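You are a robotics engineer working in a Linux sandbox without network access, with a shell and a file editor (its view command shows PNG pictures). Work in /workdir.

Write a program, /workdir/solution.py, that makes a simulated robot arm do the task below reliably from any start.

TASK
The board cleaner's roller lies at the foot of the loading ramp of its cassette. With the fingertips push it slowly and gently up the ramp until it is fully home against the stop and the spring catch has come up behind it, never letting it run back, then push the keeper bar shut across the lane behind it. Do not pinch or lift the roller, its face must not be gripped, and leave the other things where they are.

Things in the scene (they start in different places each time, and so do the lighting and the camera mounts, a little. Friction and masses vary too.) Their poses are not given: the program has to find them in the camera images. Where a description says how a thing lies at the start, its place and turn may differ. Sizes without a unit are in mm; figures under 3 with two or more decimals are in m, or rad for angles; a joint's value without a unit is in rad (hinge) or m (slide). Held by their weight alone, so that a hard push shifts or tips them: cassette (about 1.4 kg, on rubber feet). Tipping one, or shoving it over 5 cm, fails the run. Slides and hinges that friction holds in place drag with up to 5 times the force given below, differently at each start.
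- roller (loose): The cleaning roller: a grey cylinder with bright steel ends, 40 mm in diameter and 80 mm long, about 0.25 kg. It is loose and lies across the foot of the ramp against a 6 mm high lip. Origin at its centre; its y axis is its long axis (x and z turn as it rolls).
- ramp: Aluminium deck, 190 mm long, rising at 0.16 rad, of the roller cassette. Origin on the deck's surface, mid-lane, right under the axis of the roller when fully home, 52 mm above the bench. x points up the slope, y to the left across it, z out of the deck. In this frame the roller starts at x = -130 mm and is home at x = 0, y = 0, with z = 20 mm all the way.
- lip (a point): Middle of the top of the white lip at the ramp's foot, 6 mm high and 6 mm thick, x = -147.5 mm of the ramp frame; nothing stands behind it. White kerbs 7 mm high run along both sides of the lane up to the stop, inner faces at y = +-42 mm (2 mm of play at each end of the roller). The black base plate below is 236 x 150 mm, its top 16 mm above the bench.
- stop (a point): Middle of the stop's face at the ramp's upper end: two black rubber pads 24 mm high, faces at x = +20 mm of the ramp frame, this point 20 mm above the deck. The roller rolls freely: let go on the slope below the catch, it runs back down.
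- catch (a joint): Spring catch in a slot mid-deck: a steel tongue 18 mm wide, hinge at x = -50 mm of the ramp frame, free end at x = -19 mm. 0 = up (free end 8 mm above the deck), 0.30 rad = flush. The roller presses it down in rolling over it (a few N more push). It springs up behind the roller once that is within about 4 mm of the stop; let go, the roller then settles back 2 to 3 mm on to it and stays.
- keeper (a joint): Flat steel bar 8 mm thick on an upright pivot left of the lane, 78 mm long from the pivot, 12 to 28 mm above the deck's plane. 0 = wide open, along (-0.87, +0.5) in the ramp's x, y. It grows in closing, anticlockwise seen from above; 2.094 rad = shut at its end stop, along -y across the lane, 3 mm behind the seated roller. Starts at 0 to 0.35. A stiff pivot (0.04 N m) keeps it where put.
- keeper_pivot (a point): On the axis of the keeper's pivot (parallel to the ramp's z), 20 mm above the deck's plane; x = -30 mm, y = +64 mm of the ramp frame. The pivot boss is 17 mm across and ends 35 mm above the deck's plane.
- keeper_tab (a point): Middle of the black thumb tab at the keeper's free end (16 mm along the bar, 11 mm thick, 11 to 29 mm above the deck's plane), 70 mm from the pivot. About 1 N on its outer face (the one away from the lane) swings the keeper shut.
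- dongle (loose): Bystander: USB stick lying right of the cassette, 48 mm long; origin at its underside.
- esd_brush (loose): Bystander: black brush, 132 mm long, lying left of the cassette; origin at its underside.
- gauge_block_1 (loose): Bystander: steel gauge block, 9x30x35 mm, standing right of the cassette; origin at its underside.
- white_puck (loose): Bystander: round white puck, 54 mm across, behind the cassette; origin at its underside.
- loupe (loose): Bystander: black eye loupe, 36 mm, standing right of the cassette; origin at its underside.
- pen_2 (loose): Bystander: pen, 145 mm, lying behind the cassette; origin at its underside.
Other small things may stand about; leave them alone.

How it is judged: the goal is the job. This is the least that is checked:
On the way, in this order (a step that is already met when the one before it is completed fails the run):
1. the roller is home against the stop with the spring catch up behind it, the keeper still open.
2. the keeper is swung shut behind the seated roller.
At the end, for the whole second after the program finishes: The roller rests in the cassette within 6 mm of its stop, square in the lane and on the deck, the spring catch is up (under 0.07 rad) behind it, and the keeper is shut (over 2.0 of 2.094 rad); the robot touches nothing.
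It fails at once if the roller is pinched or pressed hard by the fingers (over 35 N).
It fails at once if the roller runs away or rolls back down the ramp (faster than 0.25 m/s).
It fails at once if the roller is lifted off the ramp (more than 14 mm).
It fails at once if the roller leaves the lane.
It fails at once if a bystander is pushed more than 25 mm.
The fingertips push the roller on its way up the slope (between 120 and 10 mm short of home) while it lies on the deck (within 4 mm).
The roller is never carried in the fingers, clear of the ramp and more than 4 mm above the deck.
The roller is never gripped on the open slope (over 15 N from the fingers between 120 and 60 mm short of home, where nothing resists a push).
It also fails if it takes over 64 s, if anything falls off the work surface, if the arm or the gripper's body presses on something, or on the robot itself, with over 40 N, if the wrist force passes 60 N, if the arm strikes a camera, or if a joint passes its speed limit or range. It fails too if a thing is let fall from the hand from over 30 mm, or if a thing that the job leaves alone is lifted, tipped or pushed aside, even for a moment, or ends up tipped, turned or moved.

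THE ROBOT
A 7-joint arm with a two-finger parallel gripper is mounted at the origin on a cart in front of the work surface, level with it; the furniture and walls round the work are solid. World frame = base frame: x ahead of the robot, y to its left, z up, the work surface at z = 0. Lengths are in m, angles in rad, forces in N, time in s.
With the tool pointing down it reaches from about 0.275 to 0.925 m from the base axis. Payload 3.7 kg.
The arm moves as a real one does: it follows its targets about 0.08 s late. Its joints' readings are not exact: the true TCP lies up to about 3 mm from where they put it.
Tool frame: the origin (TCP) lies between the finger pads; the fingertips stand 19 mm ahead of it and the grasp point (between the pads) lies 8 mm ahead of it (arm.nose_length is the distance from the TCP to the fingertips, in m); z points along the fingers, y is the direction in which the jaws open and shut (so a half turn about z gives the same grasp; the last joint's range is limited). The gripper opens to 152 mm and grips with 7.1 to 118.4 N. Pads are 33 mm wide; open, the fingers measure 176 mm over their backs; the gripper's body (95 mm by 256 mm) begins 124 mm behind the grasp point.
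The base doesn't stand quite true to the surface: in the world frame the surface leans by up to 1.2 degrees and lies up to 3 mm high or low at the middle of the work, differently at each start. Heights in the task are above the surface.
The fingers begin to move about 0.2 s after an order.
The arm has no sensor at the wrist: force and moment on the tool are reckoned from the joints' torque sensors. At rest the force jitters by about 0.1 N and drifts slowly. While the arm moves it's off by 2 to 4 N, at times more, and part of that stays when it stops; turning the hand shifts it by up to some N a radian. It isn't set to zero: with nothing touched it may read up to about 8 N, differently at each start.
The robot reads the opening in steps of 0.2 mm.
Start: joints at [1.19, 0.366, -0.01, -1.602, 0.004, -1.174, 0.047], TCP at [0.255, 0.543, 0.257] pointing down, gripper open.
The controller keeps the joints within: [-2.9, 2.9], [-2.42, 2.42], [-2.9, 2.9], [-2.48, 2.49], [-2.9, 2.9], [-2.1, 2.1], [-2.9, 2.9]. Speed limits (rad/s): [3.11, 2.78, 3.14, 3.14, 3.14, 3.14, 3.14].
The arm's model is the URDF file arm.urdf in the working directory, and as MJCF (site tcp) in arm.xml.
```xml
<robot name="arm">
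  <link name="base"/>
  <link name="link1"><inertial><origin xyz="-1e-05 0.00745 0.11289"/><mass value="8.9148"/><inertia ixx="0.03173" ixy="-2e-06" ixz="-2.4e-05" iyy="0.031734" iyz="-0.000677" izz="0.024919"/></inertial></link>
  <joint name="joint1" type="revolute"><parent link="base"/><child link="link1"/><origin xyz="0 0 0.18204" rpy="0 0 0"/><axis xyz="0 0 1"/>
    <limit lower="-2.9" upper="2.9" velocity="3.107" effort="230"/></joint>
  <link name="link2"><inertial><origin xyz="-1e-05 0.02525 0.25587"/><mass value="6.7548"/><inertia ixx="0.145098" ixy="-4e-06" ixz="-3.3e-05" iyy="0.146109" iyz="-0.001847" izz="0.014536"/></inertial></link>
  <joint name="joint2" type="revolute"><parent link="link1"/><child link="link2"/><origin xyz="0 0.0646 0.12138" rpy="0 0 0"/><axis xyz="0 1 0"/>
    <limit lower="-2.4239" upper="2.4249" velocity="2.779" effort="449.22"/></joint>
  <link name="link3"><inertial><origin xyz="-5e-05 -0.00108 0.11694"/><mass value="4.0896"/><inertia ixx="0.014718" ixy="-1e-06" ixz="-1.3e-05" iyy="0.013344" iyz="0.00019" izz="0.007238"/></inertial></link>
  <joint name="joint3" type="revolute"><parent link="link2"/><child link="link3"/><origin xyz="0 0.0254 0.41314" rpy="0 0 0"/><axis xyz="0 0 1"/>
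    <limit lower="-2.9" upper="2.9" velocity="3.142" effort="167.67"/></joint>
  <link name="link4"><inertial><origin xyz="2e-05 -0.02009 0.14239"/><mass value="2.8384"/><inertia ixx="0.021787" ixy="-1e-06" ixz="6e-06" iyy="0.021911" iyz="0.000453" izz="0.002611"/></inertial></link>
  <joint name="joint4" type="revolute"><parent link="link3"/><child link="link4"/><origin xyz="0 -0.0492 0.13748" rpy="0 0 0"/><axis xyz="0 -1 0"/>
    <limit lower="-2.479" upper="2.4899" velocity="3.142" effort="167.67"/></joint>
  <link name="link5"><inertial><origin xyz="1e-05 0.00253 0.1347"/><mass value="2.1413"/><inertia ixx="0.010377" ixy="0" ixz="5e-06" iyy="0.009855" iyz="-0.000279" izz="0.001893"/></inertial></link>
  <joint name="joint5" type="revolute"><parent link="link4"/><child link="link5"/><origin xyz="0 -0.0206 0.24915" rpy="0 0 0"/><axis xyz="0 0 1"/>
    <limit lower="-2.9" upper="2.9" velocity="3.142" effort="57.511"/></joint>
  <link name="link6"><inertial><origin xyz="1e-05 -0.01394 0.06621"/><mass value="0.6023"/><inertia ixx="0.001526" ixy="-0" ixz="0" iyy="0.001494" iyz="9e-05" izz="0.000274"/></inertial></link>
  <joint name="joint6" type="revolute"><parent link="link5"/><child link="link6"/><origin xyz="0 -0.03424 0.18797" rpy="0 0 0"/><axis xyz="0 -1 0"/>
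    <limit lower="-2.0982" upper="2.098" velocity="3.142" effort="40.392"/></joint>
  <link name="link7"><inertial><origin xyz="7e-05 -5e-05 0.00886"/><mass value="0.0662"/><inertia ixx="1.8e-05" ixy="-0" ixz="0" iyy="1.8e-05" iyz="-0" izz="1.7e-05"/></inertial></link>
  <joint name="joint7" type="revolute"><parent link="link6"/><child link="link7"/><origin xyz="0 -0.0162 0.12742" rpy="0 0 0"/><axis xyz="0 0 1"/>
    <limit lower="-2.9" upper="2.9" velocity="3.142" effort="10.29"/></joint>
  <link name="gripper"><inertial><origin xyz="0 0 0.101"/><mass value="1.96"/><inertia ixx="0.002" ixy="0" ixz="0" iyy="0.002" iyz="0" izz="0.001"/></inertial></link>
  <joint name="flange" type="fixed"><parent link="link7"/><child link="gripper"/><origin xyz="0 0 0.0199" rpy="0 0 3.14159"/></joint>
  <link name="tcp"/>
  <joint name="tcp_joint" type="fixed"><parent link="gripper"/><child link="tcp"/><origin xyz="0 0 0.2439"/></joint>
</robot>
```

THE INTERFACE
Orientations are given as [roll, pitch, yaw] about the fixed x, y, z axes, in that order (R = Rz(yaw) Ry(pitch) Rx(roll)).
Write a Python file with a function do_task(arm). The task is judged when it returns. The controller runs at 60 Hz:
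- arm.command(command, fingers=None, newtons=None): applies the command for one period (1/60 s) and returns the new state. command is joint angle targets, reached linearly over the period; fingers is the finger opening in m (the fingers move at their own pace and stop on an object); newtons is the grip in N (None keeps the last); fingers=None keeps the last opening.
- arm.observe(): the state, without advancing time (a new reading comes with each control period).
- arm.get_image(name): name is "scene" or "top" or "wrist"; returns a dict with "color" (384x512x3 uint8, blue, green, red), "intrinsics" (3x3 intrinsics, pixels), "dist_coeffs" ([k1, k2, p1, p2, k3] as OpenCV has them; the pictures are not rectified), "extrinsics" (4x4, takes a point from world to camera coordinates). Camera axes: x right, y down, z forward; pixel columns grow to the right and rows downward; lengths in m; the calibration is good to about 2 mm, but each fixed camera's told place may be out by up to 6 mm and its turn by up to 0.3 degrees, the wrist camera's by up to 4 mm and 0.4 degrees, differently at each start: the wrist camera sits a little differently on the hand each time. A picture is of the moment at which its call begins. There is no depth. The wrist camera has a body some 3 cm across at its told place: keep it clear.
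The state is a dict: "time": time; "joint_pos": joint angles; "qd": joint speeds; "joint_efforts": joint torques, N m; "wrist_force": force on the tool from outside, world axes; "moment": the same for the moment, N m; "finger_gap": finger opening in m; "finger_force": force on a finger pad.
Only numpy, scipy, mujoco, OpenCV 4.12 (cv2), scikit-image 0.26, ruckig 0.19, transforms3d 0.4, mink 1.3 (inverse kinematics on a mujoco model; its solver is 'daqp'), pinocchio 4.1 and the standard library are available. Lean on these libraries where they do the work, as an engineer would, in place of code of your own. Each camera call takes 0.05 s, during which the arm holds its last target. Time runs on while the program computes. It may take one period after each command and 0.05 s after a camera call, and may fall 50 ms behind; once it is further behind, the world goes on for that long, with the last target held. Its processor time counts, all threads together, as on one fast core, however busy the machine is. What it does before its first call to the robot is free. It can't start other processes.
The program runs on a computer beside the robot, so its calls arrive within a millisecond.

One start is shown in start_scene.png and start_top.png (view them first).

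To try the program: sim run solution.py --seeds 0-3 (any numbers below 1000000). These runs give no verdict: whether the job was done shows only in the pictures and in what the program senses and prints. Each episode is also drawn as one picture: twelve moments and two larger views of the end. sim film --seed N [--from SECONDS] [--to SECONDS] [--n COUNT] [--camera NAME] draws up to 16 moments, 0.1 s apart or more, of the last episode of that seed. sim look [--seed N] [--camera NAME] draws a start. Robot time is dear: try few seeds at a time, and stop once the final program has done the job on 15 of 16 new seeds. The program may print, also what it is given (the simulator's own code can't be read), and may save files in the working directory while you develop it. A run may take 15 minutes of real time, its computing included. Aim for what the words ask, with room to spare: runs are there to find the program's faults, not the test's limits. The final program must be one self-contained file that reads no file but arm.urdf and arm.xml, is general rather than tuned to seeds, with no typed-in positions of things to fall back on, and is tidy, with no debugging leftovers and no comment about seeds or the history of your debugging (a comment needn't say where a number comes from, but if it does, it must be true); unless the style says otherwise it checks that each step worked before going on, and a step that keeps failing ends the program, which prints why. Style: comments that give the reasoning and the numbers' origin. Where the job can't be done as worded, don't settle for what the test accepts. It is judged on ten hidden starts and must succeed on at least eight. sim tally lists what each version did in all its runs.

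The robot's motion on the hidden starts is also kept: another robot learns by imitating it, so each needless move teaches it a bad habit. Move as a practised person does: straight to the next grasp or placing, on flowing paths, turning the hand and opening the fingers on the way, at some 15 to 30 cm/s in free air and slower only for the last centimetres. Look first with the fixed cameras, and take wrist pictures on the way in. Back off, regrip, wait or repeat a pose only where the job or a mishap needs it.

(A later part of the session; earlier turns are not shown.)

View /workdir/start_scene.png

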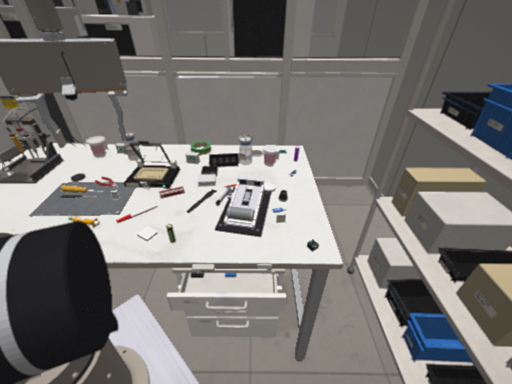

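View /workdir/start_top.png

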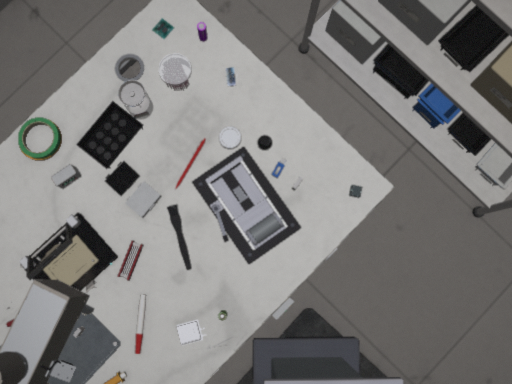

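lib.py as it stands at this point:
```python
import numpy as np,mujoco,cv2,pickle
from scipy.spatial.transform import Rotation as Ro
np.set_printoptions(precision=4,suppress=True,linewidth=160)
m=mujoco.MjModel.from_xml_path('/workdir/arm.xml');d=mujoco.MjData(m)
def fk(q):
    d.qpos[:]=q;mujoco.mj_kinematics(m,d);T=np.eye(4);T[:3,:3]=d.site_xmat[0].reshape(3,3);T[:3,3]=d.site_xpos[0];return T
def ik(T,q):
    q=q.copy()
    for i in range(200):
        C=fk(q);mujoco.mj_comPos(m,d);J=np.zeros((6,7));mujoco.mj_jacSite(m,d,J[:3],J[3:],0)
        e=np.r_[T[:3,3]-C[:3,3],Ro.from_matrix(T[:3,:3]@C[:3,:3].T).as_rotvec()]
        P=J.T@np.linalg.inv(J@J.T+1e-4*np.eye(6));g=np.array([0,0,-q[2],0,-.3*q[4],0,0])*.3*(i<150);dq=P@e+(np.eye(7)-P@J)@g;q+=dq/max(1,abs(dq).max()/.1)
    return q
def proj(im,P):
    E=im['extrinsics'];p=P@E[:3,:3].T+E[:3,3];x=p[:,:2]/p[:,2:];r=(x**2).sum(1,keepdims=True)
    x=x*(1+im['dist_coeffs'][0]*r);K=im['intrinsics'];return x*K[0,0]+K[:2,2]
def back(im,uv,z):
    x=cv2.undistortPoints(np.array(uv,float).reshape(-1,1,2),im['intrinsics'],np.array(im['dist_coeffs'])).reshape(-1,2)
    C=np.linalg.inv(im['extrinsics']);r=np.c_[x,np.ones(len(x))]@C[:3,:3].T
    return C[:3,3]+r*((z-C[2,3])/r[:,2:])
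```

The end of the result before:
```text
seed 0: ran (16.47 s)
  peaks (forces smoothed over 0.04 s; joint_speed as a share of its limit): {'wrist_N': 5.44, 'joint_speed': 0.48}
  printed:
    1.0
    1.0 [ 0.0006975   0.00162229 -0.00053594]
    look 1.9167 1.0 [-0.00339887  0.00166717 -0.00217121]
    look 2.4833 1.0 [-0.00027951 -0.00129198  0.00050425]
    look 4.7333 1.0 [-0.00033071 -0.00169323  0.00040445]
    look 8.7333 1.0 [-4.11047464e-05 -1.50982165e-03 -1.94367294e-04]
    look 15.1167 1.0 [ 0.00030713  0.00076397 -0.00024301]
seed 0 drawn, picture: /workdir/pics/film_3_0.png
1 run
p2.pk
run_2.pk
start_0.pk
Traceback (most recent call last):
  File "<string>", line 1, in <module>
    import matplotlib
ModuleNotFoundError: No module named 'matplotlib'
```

```bash
cd /workdir; cat > an.py <<'E'
from lib import *
import sys,solution as S
def load(f):
    log,ims,C=pickle.load(open(f,'rb'))
    t=np.array([l[1]['time'] for l in log]);cmd=np.array([l[2] for l in log])
    act=np.array([(S.inv(l[3])@fk(l[1]['joint_pos'])@S.inv(S.HAND))[:3,3] for l in log])
    F=np.array([l[3][:3,:3].T@l[1]['wrist_force'] for l in log])
    return log,ims,C,t,cmd,act,F
def plot(t,series,W=1500,H=230):
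    out=[]
    for name,Y in series:
        Y=Y.reshape(len(t),-1);a=np.full((H,W,3),255,np.uint8);lo,hi=Y.min(),Y.max()+1e-9
        X=((t-t[0])/(t[-1]-t[0])*(W-60)+50)
        for k in np.arange(np.ceil(t[0]),t[-1]):x=int(np.interp(k,t,X));cv2.line(a,(x,0),(x,H),(220,)*3);cv2.putText(a,'%d'%k,(x,H-3),0,.4,(0,0,0))
        for g in np.linspace(lo,hi,6):y=int(H-15-(g-lo)/(hi-lo)*(H-30));cv2.line(a,(50,y),(W,y),(220,)*3);cv2.putText(a,'%.1f'%g,(0,y),0,.4,(0,0,0))
        for j in range(Y.shape[1]):cv2.polylines(a,[np.c_[X,H-15-(Y[:,j]-lo)/(hi-lo)*(H-30)].astype(np.int32)],False,[(0,0,255),(0,160,0),(255,0,0),(0,0,0),(200,0,200),(0,180,180),(180,180,0)][j])
        cv2.putText(a,name,(60,12),0,.5,(0,0,0));out.append(a)
    cv2.imwrite('p.png',np.vstack(out))
if __name__=='__main__':
    log,ims,C,t,cmd,act,F=load(sys.argv[1])
    v=np.r_[0,np.linalg.norm(np.diff(act,axis=0),axis=1)/np.diff(t)]
    plot(t,[('pos',np.clip(act*1e3,-200,150)),('F',F-F[0]),('speed',v*1e3),('err',np.clip((act-cmd[:,:3])*1e3,-3,3)),('gap',np.array([l[1]['finger_gap']*1e3 for l in log]))])
    print('stalls',[(round(a,2),round(b,3)) for a,b in zip(np.r_[0,t],np.diff(np.r_[0,t])) if b>.02])
E
python an.py d/run_2.pk; python -c "
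from an import *
log,ims,C,t,cmd,act,F=load('d/run_2.pk')
W=[i[2]['color'][:270,90:420] for i in ims[2:]];print(len(W));W+=[W[0]*0]*(12-len(W))
cv2.imwrite('m.png',cv2.resize(np.vstack([np.hstack(W[i:i+4]) for i in(0,4,8)]),None,fx=1.4,fy=1.4,interpolation=cv2.INTER_CUBIC))
for i in range(0,len(t),3):
  if 6<t[i]<8.7 or 11.7<t[i]<14:print(round(t[i],2),cmd[i,:3]*1e3,act[i]*1e3,F[i])
"
```

View /workdir/p.png

View /workdir/m.png

```text
stalls [(np.float64(0.0), np.float64(0.117)), (np.float64(1.92), np.float64(0.067)), (np.float64(2.48), np.float64(0.067)), (np.float64(4.73), np.float64(0.067)), (np.float64(7.87), np.float64(0.067)), (np.float64(8.73), np.float64(0.067)), (np.float64(9.28), np.float64(0.067)), (np.float64(9.67), np.float64(0.067)), (np.float64(14.1), np.float64(0.067)), (np.float64(14.52), np.float64(0.067))]
10
6.02 [-61.6549   0.      13.    ] [-64.1157   0.5358  12.9647] [ 3.1057 -0.0059 -6.2037]
6.07 [-59.9049   0.      13.    ] [-62.3919   0.5418  12.9592] [ 3.3237  0.0819 -6.1416]
6.12 [-58.1549   0.      13.    ] [-60.6657   0.5508  12.9519] [ 3.135   0.2448 -6.7573]
6.17 [-56.4049   0.      13.    ] [-58.9354   0.5573  12.9479] [ 3.3302  0.283  -6.3924]
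6.22 [-54.6549   0.      13.    ] [-57.2029   0.5653  12.9441] [ 3.5865 -0.4196 -6.5049]
6.27 [-52.9049   0.      13.    ] [-55.4686   0.5698  12.9406] [ 3.319  -0.3985 -6.9156]
6.32 [-51.1549   0.      13.    ] [-53.7236   0.5795  12.9391] [ 3.5452  0.086  -6.6089]
6.37 [-49.4049   0.      13.    ] [-51.9319   0.59    12.9413] [ 4.0451  0.0189 -6.6245]
6.42 [-47.6549   0.      13.    ] [-50.089    0.6032  12.9518] [ 3.9843 -0.0995 -6.5693]
6.47 [-45.9049   0.      13.    ] [-48.2435   0.6173  12.965 ] [ 4.1612  0.1054 -6.31  ]
6.52 [-44.1549   0.      13.    ] [-46.4038   0.6302  12.9788] [ 4.4703 -0.0728 -6.438 ]
6.57 [-42.5153   0.      13.    ] [-44.6252   0.6427  12.9862] [ 4.2439 -0.1264 -6.6813]
6.62 [-41.7693   0.      13.    ] [-42.9577   0.6519  12.9702] [ 4.6358  0.3027 -6.2131]
6.67 [-41.3693   0.      13.    ] [-41.6772   0.6877  12.8922] [ 4.9693  0.2776 -6.4019]
6.72 [-40.9693   0.      13.    ] [-41.1016   0.737   12.7979] [ 4.6161  0.5166 -6.5509]
6.77 [-40.5693   0.      13.    ] [-40.9273   0.7521  12.7647] [ 4.3245  0.3938 -6.6715]
6.82 [-40.1693   0.      13.    ] [-40.7352   0.7684  12.8086] [ 4.1825  0.529  -6.71  ]
6.87 [-39.7693   0.      13.    ] [-40.4004   0.7979  12.8863] [ 4.0734  0.7725 -6.7428]
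6.92 [-39.3693   0.      13.    ] [-39.9828   0.833   12.9544] [ 4.167   0.6954 -6.4764]
6.97 [-38.9693   0.      13.    ] [-39.5472   0.8663  12.9934] [ 3.9897  0.5903 -6.4641]
7.02 [-38.5693   0.      13.    ] [-39.13     0.8988  13.0008] [ 4.043   0.6157 -6.651 ]
7.07 [-38.1693   0.      13.    ] [-38.859    0.9238  12.9761] [ 3.3659  0.6283 -6.1712]
7.12 [-37.7693   0.      13.    ] [-38.7092   0.8903  12.9301] [ 2.962   1.5023 -6.302 ]
7.17 [-37.3693   0.      13.    ] [-38.3859   0.5195  12.9311] [ 3.2853  0.9801 -6.0253]
7.22 [-36.9693   0.      13.    ] [-37.9619   0.243   12.9497] [ 3.322   0.9756 -6.1483]
7.27 [-36.5693   0.      13.    ] [-37.5293   0.1412  12.9646] [ 3.3141  0.9771 -6.2509]
7.32 [-36.1693   0.      13.    ] [-37.0671  -0.0005  12.9858] [ 3.3985  0.7924 -6.4211]
7.37 [-35.7693   0.      13.    ] [-36.5525  -0.1149  13.0121] [ 3.3346  0.6385 -6.3654]
7.42 [-35.3693   0.      13.    ] [-36.1058  -0.0921  13.0201] [ 3.196   0.2861 -6.4516]
7.47 [-34.9693   0.      13.    ] [-35.742   -0.064   13.0194] [ 2.7512 -0.0472 -5.9651]
7.52 [-34.5693   0.      13.    ] [-35.7478  -0.0543  12.9722] [ 2.0447  0.1071 -5.7072]
7.57 [-34.5   0.   13. ] [-35.7002  -0.0485  12.9179] [ 1.2449  0.0899 -5.0252]
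7.62 [-34.5   0.   13. ] [-35.6815  -0.0456  12.8488] [ 0.8507  0.1494 -4.9073]
7.67 [-34.5   0.   13. ] [-35.6709  -0.0444  12.7997] [ 0.6925  0.1261 -5.2323]
7.72 [-34.5   0.   13. ] [-35.6589  -0.0456  12.8014] [ 0.7017  0.0642 -5.1034]
7.77 [-34.5   0.   13. ] [-35.6467  -0.0925  12.8026] [ 0.4059  1.2397 -5.1921]
7.82 [-34.5   0.   13. ] [-35.6484  -0.2977  12.7976] [ 0.3142  2.4269 -6.4454]
7.87 [-34.5   0.   13. ] [-35.6471  -0.4545  12.7991] [ 0.349   2.2533 -6.6935]
7.97 [-35.1667   0.      13.    ] [-35.6486  -0.5974  12.8023] [ 0.2575  2.2093 -6.8381]
8.02 [-36.1667   0.      13.    ] [-35.6492  -0.5971  12.8013] [ 0.345   2.1602 -6.6302]
8.07 [-37.1667   0.      13.    ] [-35.6491  -0.5993  12.8012] [ 0.3015  2.2258 -6.752 ]
8.12 [-38.1667   0.      13.    ] [-35.6501  -0.6011  12.8007] [ 0.3017  2.2863 -6.7832]
8.17 [-39.1667   0.      13.    ] [-35.6469  -0.5998  12.8017] [ 0.3366  2.2628 -6.7199]
8.22 [-40.1667   0.      13.    ] [-35.738   -0.6763  12.4896] [ 2.6418  0.9702 -5.1008]
8.27 [-41.1667   0.      13.    ] [-36.0792  -0.7412  11.8314] [ 5.3131  0.6921 -6.1435]
8.32 [-42.1667   0.      13.    ] [-37.536   -0.8866  11.0293] [ 5.5754  0.2746 -5.9239]
8.37 [-43.1667   0.      13.    ] [-39.8632  -1.0574  10.3263] [ 5.224  -0.5326 -6.51  ]
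8.42 [-44.1667   0.      13.    ] [-41.8345  -1.1903  10.2185] [ 4.8688  0.0825 -6.3391]
8.47 [-45.1667   0.      13.    ] [-43.2636  -1.2885  10.5761] [ 5.272  -0.1068 -6.2836]
8.52 [-46.1667   0.      13.    ] [-44.3354  -1.3676  11.157 ] [ 5.4732 -0.2332 -6.318 ]
8.57 [-47.1667   0.      13.    ] [-45.2695  -1.433   11.7554] [ 5.7219  0.1314 -6.1869]
8.62 [-47.979   0.     13.   ] [-46.2016  -1.4951  12.2534] [ 5.4124 -0.3826 -6.4824]
8.67 [-48.   0.  13.] [-47.1447  -1.5625  12.6273] [ 4.877  -0.1398 -6.5227]
11.72 [-102.6763   48.1435   15.    ] [-108.5891   50.2309   10.6748] [ 6.0829  0.6362 -6.4439]
11.77 [-101.4209   45.419    15.    ] [-108.3925   47.2989   10.6254] [ 5.5136  0.5171 -6.4816]
11.82 [-100.0666   42.7422   15.    ] [-108.2206   44.3989   10.5796] [ 5.6057  0.7003 -7.2278]
11.87 [-98.6032  40.1238  15.    ] [-107.1226   41.6902   10.764 ] [ 3.8771  0.3664 -8.6007]
11.92 [-97.0152  37.5788  15.    ] [-105.6071   39.032    11.1863] [ 4.7839  0.0367 -8.3855]
11.97 [-95.32    35.1039  15.    ] [-103.9322   36.4422   11.7436] [ 4.1721 -0.1102 -8.657 ]
12.02 [-93.527  32.699  15.   ] [-101.9946   33.9501   12.39  ] [ 3.2795 -1.1296 -8.604 ]
12.07 [-91.6265  30.3781  15.    ] [-99.8377  31.5457  13.1128] [ 3.5462 -0.8703 -8.6185]
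12.12 [-89.6242  28.1444  15.    ] [-97.5372  29.2277  13.8374] [ 3.7677 -0.448  -7.4695]
12.17 [-87.5258  26.0007  15.    ] [-95.3615  26.9699  14.2043] [ 3.041  -0.5596 -8.0223]
12.22 [-85.3357  23.9509  15.    ] [-93.3321  24.7621  14.3001] [ 2.6628 -0.3486 -7.9445]
12.27 [-83.0583  21.9984  15.    ] [-91.3211  22.624   14.2731] [ 1.7455 -0.0978 -7.5064]
12.32 [-80.6943  20.1519  15.    ] [-89.2094  20.5756  14.2232] [ 2.1825  0.0063 -6.6009]
12.37 [-78.2448  18.4202  15.    ] [-86.9494  18.6445  14.1919] [ 2.0306 -0.1464 -5.3671]
12.42 [-75.7269  16.7897  15.    ] [-84.5412  16.8312  14.1785] [ 1.3051 -0.4975 -6.2063]
12.47 [-73.1389  15.2729  15.    ] [-82.0474  15.1389  14.1717] [ 2.328  -0.6038 -6.2975]
12.52 [-70.4753  13.8935  15.    ] [-79.4913  13.564   14.1615] [ 3.0203 -0.9519 -6.5186]
12.57 [-67.7473  12.6457  15.    ] [-76.8631  12.1024  14.1517] [ 2.9272 -0.7669 -6.3068]
12.62 [-64.9714  11.5086  15.    ] [-74.1618  10.7764  14.141 ] [ 2.8014 -0.9829 -6.2147]
12.67 [-62.1527  10.482   15.    ] [-71.3947   9.5845  14.1283] [ 2.6132 -1.0531 -6.6665]
12.72 [-59.5165   9.6458  15.    ] [-68.5626   8.5119  14.1157] [ 2.8205 -0.8455 -6.7241]
12.77 [-58.1518   9.2843  15.    ] [-65.7483   7.6625  14.0901] [ 3.524  -1.1472 -6.2259]
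12.82 [-57.702   9.177  15.   ] [-63.2608   7.7975  14.0484] [ 3.9716 -1.435  -6.6193]
12.87 [-57.3127   9.0855  15.    ] [-61.3346   8.6614  14.013 ] [ 3.8136 -0.9576 -6.3406]
12.92 [-56.923   8.995  15.   ] [-60.051    9.2744  14.0506] [ 3.2666 -1.6058 -6.4535]
12.97 [-56.5331   8.9058  15.    ] [-59.1081   9.7089  14.1603] [ 3.2854 -2.2128 -6.3958]
13.02 [-56.1429   8.818   15.    ] [-58.2549  10.045   14.3075] [ 3.5763 -2.1668 -6.8727]
13.07 [-55.7523   8.7316  15.    ] [-57.4409  10.2551  14.4524] [ 3.8373 -1.1891 -6.9482]
13.12 [-55.3614   8.6469  15.    ] [-56.6709  10.0712  14.5919] [ 3.77    0.0878 -7.5356]
13.17 [-54.9701   8.5638  15.    ] [-55.9435   9.8041  14.7077] [ 3.6774  0.7618 -7.0763]
13.22 [-54.5784   8.4826  15.    ] [-55.3137   9.515   14.8029] [ 3.7974  0.6515 -6.9213]
13.27 [-54.1864   8.4034  15.    ] [-54.7947   9.2458  14.8717] [ 3.4284  0.5569 -6.8916]
13.32 [-53.7939   8.3262  15.    ] [-54.3499   9.014   14.9167] [ 3.2554  0.3633 -6.6583]
13.37 [-53.401    8.2512  15.    ] [-53.9415   8.8325  14.9448] [ 2.9761  0.6809 -6.4032]
13.42 [-53.0076   8.1786  15.    ] [-53.5535   8.7046  14.9594] [ 2.7324  1.0994 -6.5016]
13.47 [-52.6138   8.1083  15.    ] [-53.1775   8.6266  14.9623] [ 2.558  1.204 -6.685]
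13.52 [-52.2196   8.0406  15.    ] [-52.8082   8.5625  14.9655] [ 2.5774  1.207  -6.3483]
13.57 [-51.8249   7.9756  15.    ] [-52.4487   8.5031  14.9654] [ 2.322   0.8892 -6.5238]
13.62 [-51.4298   7.9134  15.    ] [-52.0857   8.444   14.9691] [ 2.5827  0.412  -6.5766]
13.67 [-51.0342   7.854   15.    ] [-51.7246   8.3881  14.9712] [ 2.587  -0.0048 -6.7165]
13.72 [-50.6382   7.7977  15.    ] [-51.3626   8.3386  14.9735] [ 2.4729 -0.4972 -6.8338]
13.77 [-50.3462   7.7582  15.    ] [-51.324    8.3018  14.9446] [ 1.399  -0.4468 -5.8332]
13.82 [-50.3462   7.7582  15.    ] [-51.3072   8.2705  14.9058] [ 0.6766 -0.4913 -4.6468]
13.87 [-50.3462   7.7582  15.    ] [-51.2939   8.2411  14.877 ] [ 0.0556  0.2393 -3.4792]
13.92 [-50.3462   7.7582  15.    ] [-51.2821   8.2322  14.8734] [-0.3307  0.6125 -3.4724]
13.97 [-50.3462   7.7582  15.    ] [-51.2789   8.2332  14.8782] [-0.4067  0.5684 -3.5727]
```

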